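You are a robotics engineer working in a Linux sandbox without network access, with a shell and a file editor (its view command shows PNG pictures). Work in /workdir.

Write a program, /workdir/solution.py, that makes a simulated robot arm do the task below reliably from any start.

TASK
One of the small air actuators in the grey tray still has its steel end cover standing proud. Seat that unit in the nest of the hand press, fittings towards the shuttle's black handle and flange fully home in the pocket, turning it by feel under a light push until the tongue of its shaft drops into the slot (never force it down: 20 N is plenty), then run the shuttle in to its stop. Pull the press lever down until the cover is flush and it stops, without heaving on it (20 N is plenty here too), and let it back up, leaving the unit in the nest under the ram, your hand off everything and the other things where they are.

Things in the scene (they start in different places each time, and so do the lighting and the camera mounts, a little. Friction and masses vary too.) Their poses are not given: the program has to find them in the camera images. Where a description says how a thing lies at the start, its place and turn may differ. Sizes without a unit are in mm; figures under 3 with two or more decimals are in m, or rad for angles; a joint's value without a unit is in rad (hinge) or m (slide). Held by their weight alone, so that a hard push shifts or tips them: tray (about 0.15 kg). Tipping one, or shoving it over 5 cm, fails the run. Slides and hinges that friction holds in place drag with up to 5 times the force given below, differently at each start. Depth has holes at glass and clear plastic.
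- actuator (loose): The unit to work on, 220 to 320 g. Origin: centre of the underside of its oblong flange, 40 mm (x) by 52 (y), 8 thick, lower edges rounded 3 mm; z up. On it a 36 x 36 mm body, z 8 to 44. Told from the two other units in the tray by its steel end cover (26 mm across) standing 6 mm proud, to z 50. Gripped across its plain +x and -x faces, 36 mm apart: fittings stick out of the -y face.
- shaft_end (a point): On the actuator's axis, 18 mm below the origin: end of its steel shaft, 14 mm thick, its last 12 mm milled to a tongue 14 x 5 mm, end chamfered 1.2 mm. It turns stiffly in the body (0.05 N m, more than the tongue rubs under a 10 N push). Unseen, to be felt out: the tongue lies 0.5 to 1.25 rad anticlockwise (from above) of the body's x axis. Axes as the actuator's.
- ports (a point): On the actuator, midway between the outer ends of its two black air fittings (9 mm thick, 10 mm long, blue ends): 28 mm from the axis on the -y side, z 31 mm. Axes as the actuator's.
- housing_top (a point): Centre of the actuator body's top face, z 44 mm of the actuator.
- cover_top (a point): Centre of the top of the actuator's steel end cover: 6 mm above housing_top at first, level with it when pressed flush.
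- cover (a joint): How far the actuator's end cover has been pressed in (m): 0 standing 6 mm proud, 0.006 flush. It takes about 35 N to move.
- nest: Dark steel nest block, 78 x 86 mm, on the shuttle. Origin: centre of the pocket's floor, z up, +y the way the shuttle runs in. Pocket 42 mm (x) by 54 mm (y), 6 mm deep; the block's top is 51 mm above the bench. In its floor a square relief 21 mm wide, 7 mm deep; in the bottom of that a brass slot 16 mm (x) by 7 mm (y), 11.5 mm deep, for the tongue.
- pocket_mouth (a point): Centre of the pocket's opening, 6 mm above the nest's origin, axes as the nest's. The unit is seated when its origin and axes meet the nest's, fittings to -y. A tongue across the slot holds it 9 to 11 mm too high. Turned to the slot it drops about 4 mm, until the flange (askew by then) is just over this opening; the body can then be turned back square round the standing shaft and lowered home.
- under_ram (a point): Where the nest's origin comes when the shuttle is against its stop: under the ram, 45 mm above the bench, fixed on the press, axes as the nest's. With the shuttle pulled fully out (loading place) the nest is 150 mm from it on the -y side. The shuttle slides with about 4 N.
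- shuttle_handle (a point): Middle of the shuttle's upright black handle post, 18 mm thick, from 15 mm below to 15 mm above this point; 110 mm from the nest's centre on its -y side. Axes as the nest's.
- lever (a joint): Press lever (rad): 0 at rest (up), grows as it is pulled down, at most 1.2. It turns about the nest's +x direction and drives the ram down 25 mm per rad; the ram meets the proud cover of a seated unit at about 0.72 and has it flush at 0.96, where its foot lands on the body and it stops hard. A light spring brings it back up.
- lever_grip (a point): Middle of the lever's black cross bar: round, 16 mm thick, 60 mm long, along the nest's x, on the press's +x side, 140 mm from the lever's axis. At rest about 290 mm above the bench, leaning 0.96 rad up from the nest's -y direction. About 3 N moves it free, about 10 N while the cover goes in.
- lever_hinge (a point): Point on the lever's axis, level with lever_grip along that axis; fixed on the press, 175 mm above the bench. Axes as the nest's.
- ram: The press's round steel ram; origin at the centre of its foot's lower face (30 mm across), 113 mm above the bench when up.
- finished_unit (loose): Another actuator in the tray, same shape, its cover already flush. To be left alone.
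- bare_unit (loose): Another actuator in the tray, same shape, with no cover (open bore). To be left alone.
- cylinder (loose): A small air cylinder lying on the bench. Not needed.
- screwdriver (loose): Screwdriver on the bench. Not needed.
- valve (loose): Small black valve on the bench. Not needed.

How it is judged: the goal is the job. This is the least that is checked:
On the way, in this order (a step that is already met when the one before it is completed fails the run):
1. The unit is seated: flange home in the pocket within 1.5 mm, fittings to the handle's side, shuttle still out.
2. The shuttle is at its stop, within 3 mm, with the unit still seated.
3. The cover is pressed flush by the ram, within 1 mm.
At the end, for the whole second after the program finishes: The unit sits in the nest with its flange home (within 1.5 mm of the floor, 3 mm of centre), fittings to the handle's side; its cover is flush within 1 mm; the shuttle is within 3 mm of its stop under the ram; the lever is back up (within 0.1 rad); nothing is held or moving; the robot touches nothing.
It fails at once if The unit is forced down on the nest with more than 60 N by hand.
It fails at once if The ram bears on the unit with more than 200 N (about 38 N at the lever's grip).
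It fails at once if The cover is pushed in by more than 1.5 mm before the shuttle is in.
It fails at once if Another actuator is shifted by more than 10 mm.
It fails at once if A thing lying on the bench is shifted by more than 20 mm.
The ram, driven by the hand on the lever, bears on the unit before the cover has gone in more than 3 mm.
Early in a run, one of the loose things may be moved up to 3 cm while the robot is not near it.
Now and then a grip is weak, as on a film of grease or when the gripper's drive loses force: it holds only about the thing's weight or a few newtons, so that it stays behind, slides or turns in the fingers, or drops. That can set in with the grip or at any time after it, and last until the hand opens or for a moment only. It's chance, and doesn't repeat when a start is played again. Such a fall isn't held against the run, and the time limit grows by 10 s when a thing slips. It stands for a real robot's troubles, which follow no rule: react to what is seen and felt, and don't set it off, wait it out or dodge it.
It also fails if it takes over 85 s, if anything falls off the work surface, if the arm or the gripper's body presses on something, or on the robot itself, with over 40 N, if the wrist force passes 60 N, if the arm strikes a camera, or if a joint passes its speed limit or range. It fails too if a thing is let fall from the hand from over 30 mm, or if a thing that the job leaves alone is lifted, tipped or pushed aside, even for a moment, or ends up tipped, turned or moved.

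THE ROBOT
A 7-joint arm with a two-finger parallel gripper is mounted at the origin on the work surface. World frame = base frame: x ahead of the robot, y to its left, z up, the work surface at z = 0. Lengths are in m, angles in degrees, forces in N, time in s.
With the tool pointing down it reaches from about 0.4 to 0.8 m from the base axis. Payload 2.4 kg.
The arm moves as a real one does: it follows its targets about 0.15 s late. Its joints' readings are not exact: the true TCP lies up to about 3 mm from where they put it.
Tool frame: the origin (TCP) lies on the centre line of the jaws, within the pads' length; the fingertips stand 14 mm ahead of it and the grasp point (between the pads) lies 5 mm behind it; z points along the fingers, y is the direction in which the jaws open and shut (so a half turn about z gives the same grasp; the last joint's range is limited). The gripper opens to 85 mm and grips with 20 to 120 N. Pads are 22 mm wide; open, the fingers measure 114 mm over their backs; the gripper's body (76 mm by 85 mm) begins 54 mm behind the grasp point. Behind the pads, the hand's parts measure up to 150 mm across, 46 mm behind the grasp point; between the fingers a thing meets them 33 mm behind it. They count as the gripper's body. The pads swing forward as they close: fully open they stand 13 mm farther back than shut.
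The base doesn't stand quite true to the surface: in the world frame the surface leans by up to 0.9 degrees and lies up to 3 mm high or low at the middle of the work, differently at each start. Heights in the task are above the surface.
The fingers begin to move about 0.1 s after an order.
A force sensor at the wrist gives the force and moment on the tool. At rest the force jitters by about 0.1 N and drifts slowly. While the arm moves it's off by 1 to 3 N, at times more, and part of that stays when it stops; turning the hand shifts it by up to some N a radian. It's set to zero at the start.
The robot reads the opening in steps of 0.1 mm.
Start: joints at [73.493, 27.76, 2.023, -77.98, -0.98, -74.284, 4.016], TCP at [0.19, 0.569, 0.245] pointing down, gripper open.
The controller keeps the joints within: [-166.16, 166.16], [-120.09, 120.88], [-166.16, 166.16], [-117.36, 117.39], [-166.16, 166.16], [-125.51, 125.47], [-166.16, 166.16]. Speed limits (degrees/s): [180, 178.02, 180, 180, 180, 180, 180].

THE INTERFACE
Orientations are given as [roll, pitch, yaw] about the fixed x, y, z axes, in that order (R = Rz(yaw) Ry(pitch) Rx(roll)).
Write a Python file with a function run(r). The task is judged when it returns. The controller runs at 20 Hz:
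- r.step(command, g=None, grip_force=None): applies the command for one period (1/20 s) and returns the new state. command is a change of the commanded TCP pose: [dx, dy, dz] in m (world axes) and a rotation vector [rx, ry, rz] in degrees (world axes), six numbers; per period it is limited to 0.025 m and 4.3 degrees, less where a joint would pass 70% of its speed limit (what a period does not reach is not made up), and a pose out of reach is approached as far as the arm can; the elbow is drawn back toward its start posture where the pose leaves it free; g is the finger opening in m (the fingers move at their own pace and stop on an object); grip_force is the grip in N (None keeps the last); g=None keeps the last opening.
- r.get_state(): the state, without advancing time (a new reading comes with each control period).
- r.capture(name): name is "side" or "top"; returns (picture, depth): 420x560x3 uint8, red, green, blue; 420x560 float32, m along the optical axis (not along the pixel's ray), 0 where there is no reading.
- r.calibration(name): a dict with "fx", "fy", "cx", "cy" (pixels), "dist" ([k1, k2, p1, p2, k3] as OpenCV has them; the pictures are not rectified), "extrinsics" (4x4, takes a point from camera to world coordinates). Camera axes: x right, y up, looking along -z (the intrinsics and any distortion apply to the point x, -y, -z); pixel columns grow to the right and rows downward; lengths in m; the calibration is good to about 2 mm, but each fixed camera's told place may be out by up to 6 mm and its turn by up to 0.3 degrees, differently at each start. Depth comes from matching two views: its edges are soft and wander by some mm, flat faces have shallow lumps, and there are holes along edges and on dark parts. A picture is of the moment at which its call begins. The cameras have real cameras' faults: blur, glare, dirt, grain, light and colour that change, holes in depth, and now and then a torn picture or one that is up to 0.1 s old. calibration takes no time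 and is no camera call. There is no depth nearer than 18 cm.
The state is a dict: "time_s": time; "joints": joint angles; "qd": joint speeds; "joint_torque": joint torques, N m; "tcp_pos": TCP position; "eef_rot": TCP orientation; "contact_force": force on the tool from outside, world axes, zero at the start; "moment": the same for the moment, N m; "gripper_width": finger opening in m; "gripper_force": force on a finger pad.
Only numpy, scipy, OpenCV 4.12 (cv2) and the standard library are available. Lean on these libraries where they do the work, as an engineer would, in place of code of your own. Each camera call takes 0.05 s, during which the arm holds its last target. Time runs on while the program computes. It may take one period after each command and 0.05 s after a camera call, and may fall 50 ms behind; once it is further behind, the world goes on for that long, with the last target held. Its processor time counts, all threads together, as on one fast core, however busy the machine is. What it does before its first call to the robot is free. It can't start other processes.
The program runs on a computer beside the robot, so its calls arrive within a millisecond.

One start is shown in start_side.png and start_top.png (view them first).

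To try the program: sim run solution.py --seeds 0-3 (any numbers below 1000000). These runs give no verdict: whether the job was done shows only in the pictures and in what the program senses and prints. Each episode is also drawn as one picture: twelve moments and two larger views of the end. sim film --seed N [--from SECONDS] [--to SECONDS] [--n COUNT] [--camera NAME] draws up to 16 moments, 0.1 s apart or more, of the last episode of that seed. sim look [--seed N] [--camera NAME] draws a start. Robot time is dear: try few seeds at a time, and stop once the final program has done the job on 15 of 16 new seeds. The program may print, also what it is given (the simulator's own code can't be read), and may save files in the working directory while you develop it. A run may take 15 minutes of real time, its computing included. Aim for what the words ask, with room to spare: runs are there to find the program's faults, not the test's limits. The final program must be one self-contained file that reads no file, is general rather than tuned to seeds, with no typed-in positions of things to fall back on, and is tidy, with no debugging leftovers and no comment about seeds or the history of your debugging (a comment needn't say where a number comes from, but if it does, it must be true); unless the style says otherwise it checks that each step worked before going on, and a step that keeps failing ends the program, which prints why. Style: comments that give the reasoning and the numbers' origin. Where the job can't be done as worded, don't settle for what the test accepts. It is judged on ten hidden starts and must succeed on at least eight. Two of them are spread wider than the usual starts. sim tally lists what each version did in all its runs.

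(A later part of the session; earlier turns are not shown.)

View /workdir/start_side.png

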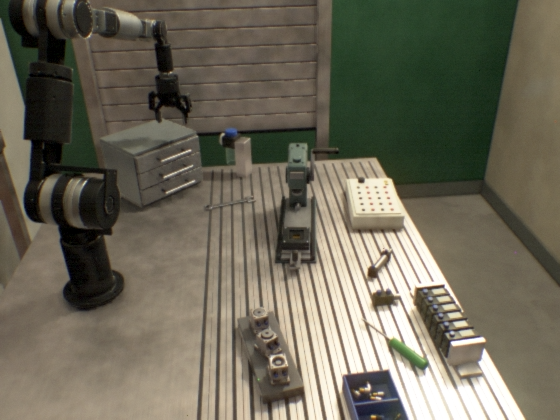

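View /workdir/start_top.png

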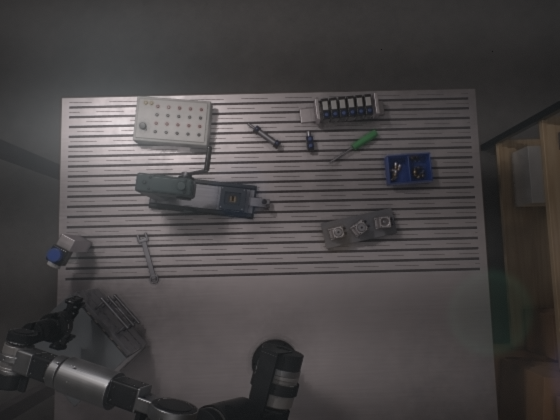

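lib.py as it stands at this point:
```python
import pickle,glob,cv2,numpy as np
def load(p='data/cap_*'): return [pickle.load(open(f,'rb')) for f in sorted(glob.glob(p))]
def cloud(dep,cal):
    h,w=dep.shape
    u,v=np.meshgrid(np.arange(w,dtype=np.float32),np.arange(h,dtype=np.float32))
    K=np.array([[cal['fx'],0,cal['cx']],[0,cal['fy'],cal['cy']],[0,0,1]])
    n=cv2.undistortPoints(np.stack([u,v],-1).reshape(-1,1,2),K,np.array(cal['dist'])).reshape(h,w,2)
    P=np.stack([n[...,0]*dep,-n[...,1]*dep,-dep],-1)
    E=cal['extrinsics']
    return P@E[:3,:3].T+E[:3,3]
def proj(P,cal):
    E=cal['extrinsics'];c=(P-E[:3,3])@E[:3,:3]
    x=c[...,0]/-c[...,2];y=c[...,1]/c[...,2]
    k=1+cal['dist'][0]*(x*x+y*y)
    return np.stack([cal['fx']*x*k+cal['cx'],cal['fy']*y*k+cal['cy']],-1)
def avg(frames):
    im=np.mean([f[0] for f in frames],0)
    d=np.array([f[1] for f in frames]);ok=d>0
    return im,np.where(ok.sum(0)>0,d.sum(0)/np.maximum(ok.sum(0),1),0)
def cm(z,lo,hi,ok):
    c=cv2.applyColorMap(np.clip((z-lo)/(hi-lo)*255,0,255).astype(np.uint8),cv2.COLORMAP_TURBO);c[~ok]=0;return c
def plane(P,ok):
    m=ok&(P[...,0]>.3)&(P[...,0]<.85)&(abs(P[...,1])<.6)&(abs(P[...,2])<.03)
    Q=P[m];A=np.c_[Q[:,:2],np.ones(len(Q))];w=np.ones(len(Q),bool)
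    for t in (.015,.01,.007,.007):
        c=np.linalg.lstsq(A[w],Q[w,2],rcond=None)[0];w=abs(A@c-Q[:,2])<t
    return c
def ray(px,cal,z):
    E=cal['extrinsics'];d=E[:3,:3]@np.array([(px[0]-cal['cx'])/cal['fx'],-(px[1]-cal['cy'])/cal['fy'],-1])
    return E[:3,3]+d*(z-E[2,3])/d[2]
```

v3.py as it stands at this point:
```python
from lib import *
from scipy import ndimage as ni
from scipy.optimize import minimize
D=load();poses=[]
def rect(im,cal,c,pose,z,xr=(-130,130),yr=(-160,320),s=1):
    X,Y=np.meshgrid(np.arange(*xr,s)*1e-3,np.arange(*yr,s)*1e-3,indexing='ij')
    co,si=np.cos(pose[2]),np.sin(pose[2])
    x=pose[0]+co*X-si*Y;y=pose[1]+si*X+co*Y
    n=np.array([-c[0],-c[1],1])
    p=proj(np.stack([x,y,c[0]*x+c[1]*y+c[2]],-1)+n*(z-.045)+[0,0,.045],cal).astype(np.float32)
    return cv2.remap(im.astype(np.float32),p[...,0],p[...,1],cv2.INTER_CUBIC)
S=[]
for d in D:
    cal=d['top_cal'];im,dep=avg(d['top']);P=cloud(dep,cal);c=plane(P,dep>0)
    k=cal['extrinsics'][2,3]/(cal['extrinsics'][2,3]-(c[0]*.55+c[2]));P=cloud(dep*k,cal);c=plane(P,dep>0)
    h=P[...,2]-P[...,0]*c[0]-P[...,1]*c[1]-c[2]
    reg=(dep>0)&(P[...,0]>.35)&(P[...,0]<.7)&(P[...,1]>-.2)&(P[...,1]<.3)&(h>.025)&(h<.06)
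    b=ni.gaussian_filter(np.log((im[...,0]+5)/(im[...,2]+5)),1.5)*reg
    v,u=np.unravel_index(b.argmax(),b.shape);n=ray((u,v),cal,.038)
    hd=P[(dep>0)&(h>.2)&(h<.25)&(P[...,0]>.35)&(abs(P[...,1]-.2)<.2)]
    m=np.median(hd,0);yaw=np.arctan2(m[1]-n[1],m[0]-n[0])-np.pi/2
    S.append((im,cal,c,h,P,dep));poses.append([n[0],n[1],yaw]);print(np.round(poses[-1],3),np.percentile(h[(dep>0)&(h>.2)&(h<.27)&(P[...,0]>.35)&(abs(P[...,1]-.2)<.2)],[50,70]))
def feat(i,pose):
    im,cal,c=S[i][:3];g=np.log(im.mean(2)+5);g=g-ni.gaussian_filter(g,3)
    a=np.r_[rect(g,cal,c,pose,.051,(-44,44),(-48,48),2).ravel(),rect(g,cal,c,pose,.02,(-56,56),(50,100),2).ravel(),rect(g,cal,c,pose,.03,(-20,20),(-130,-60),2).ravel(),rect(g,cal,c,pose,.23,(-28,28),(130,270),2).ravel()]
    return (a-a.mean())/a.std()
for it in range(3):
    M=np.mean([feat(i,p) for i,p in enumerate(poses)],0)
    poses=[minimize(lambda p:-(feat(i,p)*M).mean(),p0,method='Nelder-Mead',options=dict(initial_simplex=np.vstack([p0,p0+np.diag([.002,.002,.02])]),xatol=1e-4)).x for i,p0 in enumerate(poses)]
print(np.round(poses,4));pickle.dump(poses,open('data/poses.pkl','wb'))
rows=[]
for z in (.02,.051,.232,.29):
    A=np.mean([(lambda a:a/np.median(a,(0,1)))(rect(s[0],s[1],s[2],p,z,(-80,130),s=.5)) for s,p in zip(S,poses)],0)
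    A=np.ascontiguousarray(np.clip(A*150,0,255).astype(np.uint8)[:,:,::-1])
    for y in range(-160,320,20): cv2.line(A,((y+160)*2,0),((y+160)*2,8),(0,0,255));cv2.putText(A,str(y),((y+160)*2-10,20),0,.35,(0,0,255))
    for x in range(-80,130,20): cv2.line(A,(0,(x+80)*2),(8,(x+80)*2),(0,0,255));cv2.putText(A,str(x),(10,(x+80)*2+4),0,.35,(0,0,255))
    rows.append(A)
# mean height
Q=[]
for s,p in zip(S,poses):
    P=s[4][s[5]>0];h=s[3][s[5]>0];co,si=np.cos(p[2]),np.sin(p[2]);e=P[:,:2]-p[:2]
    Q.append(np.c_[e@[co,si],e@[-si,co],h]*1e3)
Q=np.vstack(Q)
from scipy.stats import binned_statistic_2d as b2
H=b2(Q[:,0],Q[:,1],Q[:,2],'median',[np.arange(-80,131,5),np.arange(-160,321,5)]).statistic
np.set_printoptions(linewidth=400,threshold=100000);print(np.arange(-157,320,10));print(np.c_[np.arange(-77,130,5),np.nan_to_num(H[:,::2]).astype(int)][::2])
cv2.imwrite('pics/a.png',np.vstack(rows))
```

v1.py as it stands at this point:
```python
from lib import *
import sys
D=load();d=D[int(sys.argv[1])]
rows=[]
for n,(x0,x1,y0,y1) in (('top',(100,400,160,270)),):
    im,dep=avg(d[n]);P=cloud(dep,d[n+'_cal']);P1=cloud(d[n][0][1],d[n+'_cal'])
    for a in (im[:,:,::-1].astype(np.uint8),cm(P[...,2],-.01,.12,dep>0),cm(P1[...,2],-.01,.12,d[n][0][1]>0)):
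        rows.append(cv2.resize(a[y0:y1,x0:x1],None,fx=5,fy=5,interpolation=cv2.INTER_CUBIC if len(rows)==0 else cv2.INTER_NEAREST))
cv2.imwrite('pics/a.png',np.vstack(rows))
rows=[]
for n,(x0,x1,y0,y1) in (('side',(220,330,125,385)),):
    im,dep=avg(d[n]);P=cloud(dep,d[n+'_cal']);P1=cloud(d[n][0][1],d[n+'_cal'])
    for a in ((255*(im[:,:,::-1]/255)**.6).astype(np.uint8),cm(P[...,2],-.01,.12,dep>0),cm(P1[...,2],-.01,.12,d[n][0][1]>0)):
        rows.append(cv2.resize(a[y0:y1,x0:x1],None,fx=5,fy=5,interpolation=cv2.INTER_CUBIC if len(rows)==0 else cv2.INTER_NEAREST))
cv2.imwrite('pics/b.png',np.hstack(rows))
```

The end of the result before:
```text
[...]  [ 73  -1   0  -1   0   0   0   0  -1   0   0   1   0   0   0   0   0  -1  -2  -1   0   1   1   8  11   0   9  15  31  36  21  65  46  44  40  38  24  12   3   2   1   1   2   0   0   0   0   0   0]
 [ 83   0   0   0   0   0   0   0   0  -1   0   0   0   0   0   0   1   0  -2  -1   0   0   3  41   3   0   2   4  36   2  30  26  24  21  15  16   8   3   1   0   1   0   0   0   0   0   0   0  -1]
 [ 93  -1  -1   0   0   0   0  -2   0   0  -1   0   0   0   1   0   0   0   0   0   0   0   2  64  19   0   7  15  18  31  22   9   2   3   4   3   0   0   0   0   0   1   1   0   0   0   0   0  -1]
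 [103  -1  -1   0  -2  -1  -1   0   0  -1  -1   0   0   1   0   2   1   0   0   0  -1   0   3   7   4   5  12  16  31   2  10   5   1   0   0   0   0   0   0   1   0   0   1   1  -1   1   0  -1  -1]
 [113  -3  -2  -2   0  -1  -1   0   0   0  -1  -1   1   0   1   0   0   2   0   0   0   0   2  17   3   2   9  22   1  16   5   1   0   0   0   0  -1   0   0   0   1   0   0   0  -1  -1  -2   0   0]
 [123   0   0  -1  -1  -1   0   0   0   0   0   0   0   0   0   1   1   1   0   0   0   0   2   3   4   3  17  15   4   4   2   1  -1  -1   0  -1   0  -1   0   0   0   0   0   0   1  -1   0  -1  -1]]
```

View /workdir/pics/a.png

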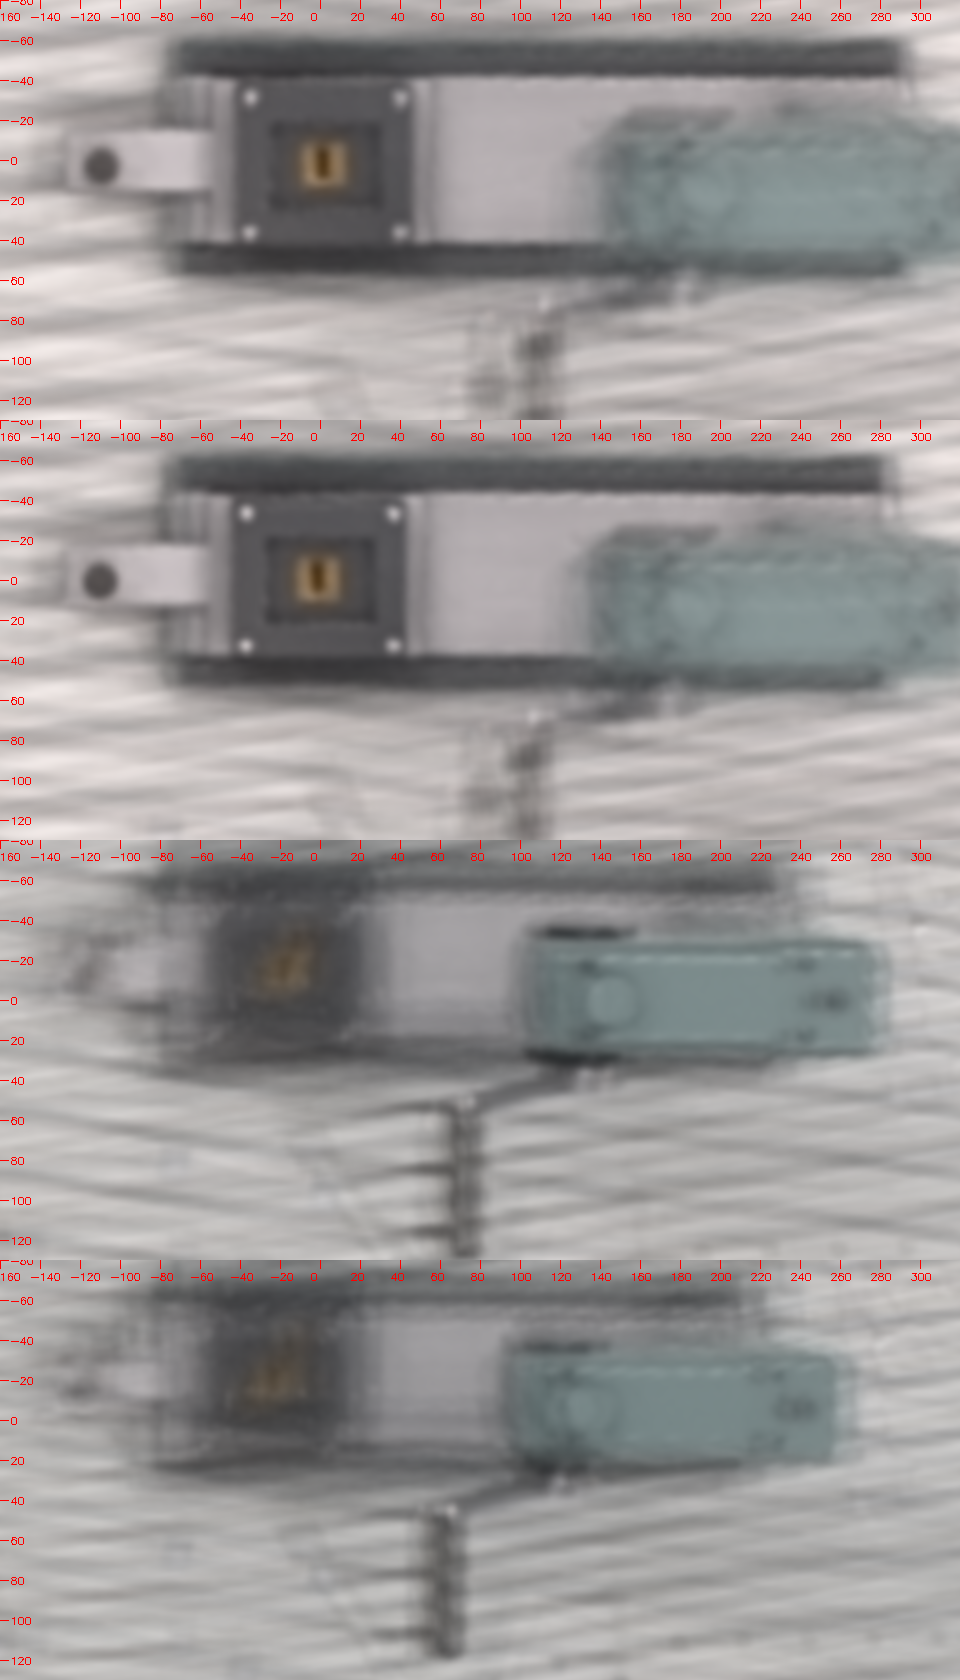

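```bash
cd /workdir; cat > part_vision.py <<'E'
import itertools

import cv2
import numpy as np
from scipy import ndimage, optimize
from scipy.spatial.transform import Rotation

MM = 1e-3
X, Y, Z = np.eye(3)


class Failed(Exception):
    """A step did not work; the text says why."""


def rot_z(angle):
    c, s = np.cos(angle), np.sin(angle)
    return np.array([[c, -s, 0], [s, c, 0], [0, 0, 1]])


def wrap(angle):
    return (angle + np.pi) % (2 * np.pi) - np.pi


def upright(normal):
    """The smallest rotation that takes world z onto `normal`."""
    return Rotation.align_vectors([normal], [Z])[0].as_matrix()


# ------------------------------------------------------------------ seeing

class Camera:
    """One fixed camera, with the bench plane as this camera sees it."""

    def __init__(self, r, name):
        self.r, self.name = r, name
        cal = r.calibration(name)
        self.K = np.array([[cal["fx"], 0, cal["cx"]], [0, cal["fy"], cal["cy"]], [0, 0, 1]])
        self.dist = np.asarray(cal["dist"], float)
        pose = np.asarray(cal["extrinsics"], float)
        self.R = pose[:3, :3] * [1, -1, -1]            # OpenCV's camera axes
        self.eye = pose[:3, 3]
        pixels = np.mgrid[:420, :560][::-1].reshape(2, -1).T
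        self.rays = self.ray(pixels).reshape(420, 560, 3).astype(np.float32)
        self.scale = None

    def ray(self, pixels):
        flat = cv2.undistortPoints(np.float32(pixels).reshape(-1, 1, 2), self.K, self.dist)[:, 0]
        return np.c_[flat, np.ones(len(flat))] @ self.R.T

    def project(self, points):
        """Pixels of world points (both lenses have radial distortion only)."""
        local = (points - self.eye) @ self.R
        flat = local[..., :2] / local[..., 2:]
        r2 = (flat ** 2).sum(-1, keepdims=True)
        flat = flat * (1 + r2 * (self.dist[0] + r2 * (self.dist[1] + r2 * self.dist[4])))
        return flat * self.K[[0, 1], [0, 1]] + self.K[:2, 2]

    def look(self, frames):
        """Merge some frames. The darkest and brightest value of each pixel is
        left out, which removes a torn frame; the mean of the rest tames grain."""
        shots = [self.r.capture(self.name) for _ in range(frames)]
        grey = np.array([cv2.cvtColor(s[0], cv2.COLOR_RGB2GRAY) for s in shots])
        grey = (grey.sum(0, np.float32) - grey.max(0) - grey.min(0)) / (frames - 2)
        # In the logarithm a contrast is the same in dim and in bright light.
        self.image = np.log(grey + 4).astype(np.float32)
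        depths = np.array([s[1] for s in shots])
        count = (depths > 0).sum(0)
        depth = np.where(count > 0, depths.sum(0) / np.maximum(count, 1), np.nan).astype(np.float32)
        if self.scale is None:
            self.fit_bench(depth)
        self.points = self.eye + self.rays * (depth * self.scale)[..., None]
        self.height = (self.points - self.origin) @ self.normal

    def fit_bench(self, depth):
        """Fit a plane to the bench within the arm's reach. Depth is up to 1% off
        in scale, so it is scaled to put the middle of that patch at z = 0."""
        p = (self.eye + self.rays * depth[..., None])[::2, ::2].reshape(-1, 3)
        p = p[(p[:, 0] > 0.25) & (p[:, 0] < 0.85) & (abs(p[:, 1]) < 0.6) & (abs(p[:, 2]) < 0.04)]
        middle = np.array([0.55, 0.0, 0.0])
        design = np.c_[p[:, :2] - middle[:2], np.ones(len(p))]
        keep = np.ones(len(p), bool)
        for tolerance in (15, 10, 7, 7):
            fit = np.linalg.lstsq(design[keep], p[keep, 2], rcond=None)[0]
            keep = abs(design @ fit - p[:, 2]) < tolerance * MM
        self.normal = np.r_[-fit[:2], 1] / np.linalg.norm(np.r_[fit[:2], 1])
        self.origin = middle
        above = (self.eye - middle) @ self.normal
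        self.scale = above / (above - fit[2])
        self.level = upright(self.normal)

    def at_height(self, xy, height):
        """The point with these x, y that lies `height` above the bench."""
        z = (height - (np.asarray(xy[:2]) - self.origin[:2]) @ self.normal[:2]) / self.normal[2]
        return np.array([xy[0], xy[1], z])

    def sample(self, image, points):
        uv = self.project(points)
        return ndimage.map_coordinates(image, [uv[..., 1], uv[..., 0]], order=1, mode="nearest")


# Press features in mm, in the nest's frame with the shuttle out. What the task
# does not give was measured on top pictures averaged over twelve starts.
NEST_HEIGHT = 45 * MM
HEAD_CENTRE_Y = 205 * MM


def press_contrasts():
    """Pairs of points on the press, the first lighter than the second."""
    pairs = []
    for side in (-1, 1):
        for y in range(55, 125, 5):                      # bright bed against dark rails
            pairs.append([(side * 38, y, -27), (side * 45, y, -27)])
        for y in range(-65, 275 if side < 0 else 125, 10):   # bench against the rails
            pairs.append([(side * 60, y, -35), (side * 52, y, -27)])
        for t in range(-6, 7, 3):                        # brass against pocket floor and slot
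            pairs.append([(t, side * 7.5, -7), (t, side * 14, 0)])
            pairs.append([(t, side * 7.5, -7), (t, 0, -7)])
            pairs.append([(side * 8, t * 1.3, -7), (side * 14, t * 1.3, 0)])
        for end in (-1, 1):                              # bright screws in the block's corners
            for dx, dy in ((5, 0), (-5, 0), (0, 5), (0, -5)):
                pairs.append([(side * 33, end * 37, 6), (side * 33 + dx, end * 37 + dy, 6)])
    for x in range(-30, 31, 6):                          # bed against the block's far edge
        pairs.append([(x, 47, 6), (x, 40, 6)])
    for a in np.linspace(0, 2 * np.pi, 16, endpoint=False):  # black handle post on its bright arm
        pairs.append([(k * np.cos(a), k * np.sin(a) - 110, 10) for k in (12, 6)])
    return np.array(pairs, float) * MM


def find_press(top):
    """Nest origin and yaw as the top camera sees them. The head, the only big
    flat thing 220 mm high in reach, gives a first guess; contrasts refine it."""
    reach = np.hypot(top.points[..., 0], top.points[..., 1])
    high = (abs(top.height - 0.222) < 0.012) & (reach > 0.38) & (top.points[..., 0] > 0.3)
    labels, count = ndimage.label(ndimage.binary_opening(ndimage.binary_closing(high), iterations=2))
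    pairs = press_contrasts()
    image = cv2.GaussianBlur(top.image, (0, 0), 0.5)

    def scores(shifts, base, yaw):
        axes = top.level @ rot_z(yaw)
        points = base + (shifts @ top.level[:, :2].T)[:, None, None] + pairs @ axes.T
        values = top.sample(image, points)
        return np.tanh((values[..., 0] - values[..., 1]) / 0.5).mean(-1)

    steps = np.arange(-15, 15.1, 2.5) * MM
    shifts = np.array(list(itertools.product(steps, steps)))
    best = (-1, None, None)
    for label in range(1, count + 1):
        head = top.points[(labels == label) & high][:, :2]
        if len(head) < 200:
            continue
        centre = head.mean(0)
        axis = np.linalg.svd(head - centre, full_matrices=False)[2][0]
        # The nest is at the end where the block stands out of the bench.
        ends = [top.at_height(centre - s * axis * HEAD_CENTRE_Y, NEST_HEIGHT) for s in (1, -1)]
        heights = [top.sample(np.nan_to_num(top.height), e[None])[0] for e in ends]
        axis = axis * (1, -1)[np.argmin(abs(np.array(heights) - NEST_HEIGHT))]
        for yaw in np.arctan2(axis[1], axis[0]) - np.pi / 2 + np.radians(np.arange(-7, 7.1)):
            base = top.at_height(centre - rot_z(yaw)[:2, 1] * HEAD_CENTRE_Y, NEST_HEIGHT)
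            found = scores(shifts, base, yaw)
            if found.max() > best[0]:
                best = (found.max(), top.at_height(base[:2] + shifts[found.argmax()], NEST_HEIGHT), yaw)
    if best[0] < 0.15:
        raise Failed("the press is not to be seen")
    _, base, yaw = best
    fit = optimize.minimize(lambda v: -scores(v[None, :2] * MM, base, yaw + v[2] / 200)[0], np.zeros(3),
                            method="Nelder-Mead",
                            options={"initial_simplex": np.vstack([np.zeros(3), np.eye(3)]), "xatol": 0.05})
    find_press.score = -fit.fun
    return top.at_height(base[:2] + fit.x[:2] * MM, NEST_HEIGHT), wrap(yaw + fit.x[2] / 200)


TRAY_HEIGHT = 20 * MM       # the units stand on the tray's top; from the depth pictures
KINDS = ("proud", "flush", "bare")
ZOOM = 3                    # pictures are matched enlarged, for a third of a pixel
TURN = np.linspace(0, 2 * np.pi, 16, endpoint=False)


def disc(radius, z):
    return np.c_[radius * np.cos(TURN), radius * np.sin(TURN), np.full(len(TURN), z)]


def slab(half_x, half_y, z):
    return np.array([(sx * half_x, sy * half_y, z) for sx in (-1, 1) for sy in (-1, 1)], float)


def unit_shapes(kind, fittings_in_front):
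    """A unit as convex shapes (mm) with grey levels, to be painted in order."""
    flange = [(np.r_[slab(20, 26, 0), slab(20, 26, 8)], 0.6), (slab(20, 26, 8), 0.9)]
    body = [(np.r_[slab(18, 18, 8), slab(18, 18, 44)], 0.6)]
    fittings = [(np.concatenate([disc(4.5, y)[:, [0, 2, 1]] + (x, 0, 31) for y in (-18, -28)]), 0.25)
                for x in (-9, 9)]
    lid = [(slab(18, 18, 44), 1.0)] + {
        "proud": [(np.r_[disc(14, 44), disc(13, 50)], 0.55), (disc(12.5, 50), 0.95), (disc(3, 50), 0.45)],
        "flush": [(disc(14, 44), 0.55), (disc(12.5, 44), 0.95), (disc(3, 44), 0.45)],
        "bare": [(disc(13.5, 44), 0.5), (disc(5.5, 41), 0.95)]}[kind]
    return flange + (body + fittings if fittings_in_front else fittings + body) + lid


def band_pass(image, blur):
    """Keep detail of a few pixels; shadows and glare are broader than that."""
    sharp = cv2.GaussianBlur(image, (0, 0), blur * ZOOM)
    return sharp - cv2.GaussianBlur(sharp, (0, 0), 2.0 * ZOOM)


class Patch:
    """The picture round a unit, to be compared with drawings of it."""

    def __init__(self, camera, origin, slack):
        self.camera, self.origin, self.slack = camera, origin, slack * ZOOM
        self.centre = camera.project(origin + camera.normal * 30 * MM)
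        distance = np.linalg.norm(origin - camera.eye)
        self.half = int(ZOOM * camera.K[0, 0] * 40 * MM / distance)
        half = self.half + self.slack
        warp = np.c_[np.eye(2) / ZOOM, self.centre - half / ZOOM]
        crop = cv2.warpAffine(camera.image, warp, (2 * half + 1,) * 2, borderMode=cv2.BORDER_REPLICATE,
                              flags=cv2.INTER_CUBIC | cv2.WARP_INVERSE_MAP)
        self.image = band_pass(crop, 0.3)

    def paint(self, shapes, yaw, ground):
        axes = self.camera.level @ rot_z(yaw)
        corners = self.origin + np.concatenate([s for s, _ in shapes]) * MM @ axes.T
        pixels = (self.camera.project(corners) - self.centre) * ZOOM + self.half
        canvas = np.full((2 * self.half + 1,) * 2, ground * 250, np.uint8)
        parts = np.split(np.int32(np.round(pixels * 16)), np.cumsum([len(s) for s, _ in shapes]))
        for part, (_, grey) in zip(parts, shapes):
            cv2.fillConvexPoly(canvas, cv2.convexHull(part), grey * 250, cv2.LINE_8, 4)
        return canvas

    def match(self, kind, yaw, lid_only=False):
        """Correlation with the drawing, for each shift of it."""
        in_front = (self.camera.eye - self.origin) @ rot_z(yaw)[:, 1] < 0
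        drawing = self.paint(unit_shapes(kind, in_front), yaw, 0.6)
        drawing = band_pass(np.log(np.float32(drawing)), 0.7)
        if lid_only:
            mask = self.paint([(np.r_[disc(17, 44), disc(14, 50)], 1)], yaw, 0)
            return np.nan_to_num(cv2.matchTemplate(self.image, drawing, cv2.TM_CCOEFF_NORMED, mask=mask))
        return cv2.matchTemplate(self.image, drawing, cv2.TM_CCOEFF_NORMED)

    def place(self, scores):
        """The unit's origin that goes with the best shift."""
        row, column = np.unravel_index(scores.argmax(), scores.shape)
        ray = self.camera.ray(self.centre + (np.array([column, row]) - self.slack) / ZOOM)[0]
        normal, eye = self.camera.normal, self.camera.eye
        middle = self.origin + normal * 30 * MM
        return eye + ray * ((middle - eye) @ normal) / (ray @ normal) - normal * 30 * MM


def unit_bumps(top):
    """Rough origins of the three units: the best-fitting close-set trio of
    bumps 60 mm high that are ringed by the tray's top."""
    height = np.clip(np.nan_to_num(top.height, nan=0.04), -0.01, 0.12).astype(np.float32)
    pixel = (top.eye[2] - 0.05) / top.K[0, 0]
    radius = np.hypot(*np.mgrid[-15:16, -15:16]) * pixel

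    def misfit(area, level):
        return cv2.filter2D(abs(height - level), -1, np.float32(area / area.sum()))

    cost = misfit(radius < 13 * MM, 0.064) + misfit((radius > 32 * MM) & (radius < 40 * MM), TRAY_HEIGHT)
    cost[top.points[..., 0] < 0.25] = 1
    rows, columns = np.nonzero((cost == ndimage.minimum_filter(cost, 15)) & (cost < 0.025))
    bumps = []
    for row, column in sorted(zip(rows, columns), key=lambda p: cost[p])[:8]:
        ray = top.rays[row, column]
        point = top.eye + ray * (0.06 - (top.eye - top.origin) @ top.normal) / (ray @ top.normal)
        bumps.append((cost[row, column], point - top.normal * (0.06 - TRAY_HEIGHT)))
    trios = [t for t in itertools.combinations(bumps, 3)
             if all(0.045 < np.linalg.norm(a[1] - b[1]) < 0.21 for a, b in itertools.combinations(t, 2))]
    if not trios:
        raise Failed("the three units are not to be seen")
    unit_bumps.cost=[round(float(b[0]),4) for b in bumps]
    return [point for _, point in min(trios, key=lambda t: sum(c for c, _ in t))]


def find_unit(top, side):
    """Origin (as the top camera sees it) and yaw of the unit with the proud cover.

    From above, proud and flush look alike. From the side the proud cover shows a
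    dark crescent, the flush one a thin ring and the bare unit a dark bore. There
    is one of each, so the three are named together."""
    yaws = np.radians(np.arange(-180, 180, 12))
    units = []
    for origin in sorted(unit_bumps(top),key=lambda p:-p[1]):
        above = Patch(top, origin, 3)
        kind = max(("flush", "bare"), key=lambda k: above.match(k, 0, True).max())
        # The cameras' told places can disagree by some 20 mm: 9 pixels of slack.
        beside = Patch(side, side.at_height(origin, TRAY_HEIGHT), 9)

        def fit(yaw):
            return above.match(kind, yaw).max() + beside.match(kind, yaw).max()

        yaw = max(yaws, key=fit)
        yaw = max(yaw + np.radians(np.arange(-9, 10, 3)), key=fit)
        beside = Patch(side, beside.place(beside.match(kind, yaw)), 2)
        score = {k: beside.match(k, yaw, True).max() + 0.5 * above.match(k, yaw, True).max() for k in KINDS}
        units.append((above, yaw, score, beside))
    namings = sorted(itertools.permutations(KINDS),
                     key=lambda names: -sum(u[2][k] for u, k in zip(units, names)))
    above, yaw, _, _ = units[namings[0].index("proud")]
    find_unit.dbg=(units,namings)
    origin = above.place(above.match("proud", yaw) + above.match("proud", yaw, True))
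    return origin, yaw
E
cat > tv.py <<'E'
from lib import *
import time,sys
cv2.setNumThreads(1)
import part_vision as V
class R:
    def __init__(s,d): s.d=d;s.i=0
    def calibration(s,n): return s.d[n+'_cal']
    def capture(s,n): s.i+=1;return s.d[n][s.i%len(s.d[n])]
D=load();rows=[]
a,b=(int(sys.argv[1]),int(sys.argv[2])) if len(sys.argv)>1 else (0,len(D))
for i,d in list(enumerate(D))[a:b]:
    r=R(d);t0=time.process_time();top,side=V.Camera(r,'top'),V.Camera(r,'side');top.look(6);side.look(6);t1=time.process_time()
    n,yaw=V.find_press(top);t2=time.process_time()
    o,uy=V.find_unit(top,side);t3=time.process_time()
    units,nm=V.find_unit.dbg
    tot=lambda names:sum(u[2][k] for u,k in zip(units,names))
    alt=[x for x in nm if x.index('proud')!=nm[0].index('proud')][0]
    print(i,n.round(4),round(yaw,4),'%.2f'%V.find_press.score,o.round(3),[round(np.degrees(u[1])) for u in units],''.join(k[0] for k in nm[0]),'margin %.2f'%(tot(nm[0])-tot(alt)),['%.2f'%u[2][k] for u,k in zip(units,nm[0])],'t %.2f %.2f %.2f'%(t1-t0,t2-t1,t3-t2),V.unit_bumps.cost[:5])
    row=[]
    for u,k in zip(units,nm[0]):
        p=side.project(u[3].origin+[0,0,.035]);c=np.exp(cv2.getRectSubPix(side.image,(30,30),tuple(map(float,p))));c=cv2.resize(np.uint8(c/c.max()*255),(150,150),interpolation=cv2.INTER_CUBIC)
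        cv2.putText(c,f'{i}{k} {np.degrees(u[1]):.0f}',(2,12),0,.45,255);row.append(c)
    rows.append(np.hstack(row))
while len(rows)%3: rows.append(rows[0]*0)
cv2.imwrite('pics/a.png',np.vstack([np.hstack(rows[i:i+3]) for i in range(0,len(rows),3)]))
E
OMP_NUM_THREADS=1 python3 tv.py
```

View /workdir/pics/a.png

```text
0 [0.4982 0.1807 0.0467] -0.2043 0.45 [ 0.465 -0.14   0.019] [-27, -9, -6] pfb margin 1.00 ['1.27', '1.19', '1.39'] t 0.16 0.15 0.59 [0.0067, 0.0091, 0.0103]
1 [0.5054 0.0323 0.0453] -0.1847 0.57 [ 0.546 -0.339  0.021] [-3, -12, -12] bpf margin 1.04 ['1.22', '1.30', '1.10'] t 0.13 0.15 0.58 [0.0102, 0.0105, 0.0115]
2 [0.504  0.1304 0.0443] 0.0472 0.64 [ 0.514 -0.303  0.02 ] [21, 6, 12] fbp margin 1.24 ['1.11', '1.34', '1.30'] t 0.12 0.16 0.57 [0.0108, 0.0128, 0.0143]
3 [0.6247 0.0599 0.0445] 0.1927 0.35 [ 0.54  -0.31   0.019] [-6, -12, -6] fbp margin 1.20 ['1.03', '1.27', '1.33'] t 0.15 0.16 0.53 [0.0081, 0.0083, 0.0105]
4 [0.531  0.1538 0.0466] -0.1729 0.72 [ 0.522 -0.17   0.018] [0, -18, -9] fpb margin 0.86 ['0.99', '1.08', '1.32'] t 0.12 0.17 0.54 [0.0086, 0.009, 0.014]
5 [0.4806 0.003  0.0449] -0.0828 0.60 [ 0.494 -0.4    0.015] [-27, -12, -33] bfp margin 1.04 ['1.32', '1.18', '1.36'] t 0.13 0.16 0.62 [0.0082, 0.0119, 0.0124]
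6 [0.471  0.1489 0.0453] -0.0417 0.71 [ 0.586 -0.162  0.02 ] [-3, 9, -12] fpb margin 0.57 ['0.97', '1.17', '1.25'] t 0.13 0.16 0.59 [0.0078, 0.0083, 0.013]
7 [0.4516 0.1565 0.0453] 0.1235 0.79 [ 0.543 -0.23   0.02 ] [-9, -3, -18] fbp margin 0.82 ['1.04', '1.28', '1.23'] t 0.13 0.16 0.57 [0.0069, 0.0111, 0.0154]
8 [0.5886 0.0363 0.0459] -0.1091 0.56 [ 0.504 -0.238  0.017] [21, 30, 9] fbp margin 0.88 ['1.07', '1.23', '1.29'] t 0.12 0.14 0.55 [0.0108, 0.011, 0.0149]
9 [0.6106 0.1028 0.0439] 0.1314 0.58 [ 0.534 -0.269  0.022] [0, 30, 30] pfb margin 1.07 ['1.34', '1.27', '1.35'] t 0.12 0.11 0.45 [0.0069, 0.0094, 0.0104, 0.023]
10 [0.5307 0.0919 0.046 ] -0.1667 0.58 [ 0.436 -0.437  0.018] [9, 6, -12] fbp margin 0.32 ['0.54', '1.24', '1.36'] t 0.11 0.14 0.50 [0.0059, 0.0106, 0.0127]
11 [0.5264 0.0568 0.0446] -0.2031 0.43 [ 0.405 -0.172  0.021] [12, 15, 9] pfb margin 0.66 ['0.77', '1.25', '1.33'] t 0.10 0.12 0.52 [0.0079, 0.0092, 0.0115, 0.0238]
```

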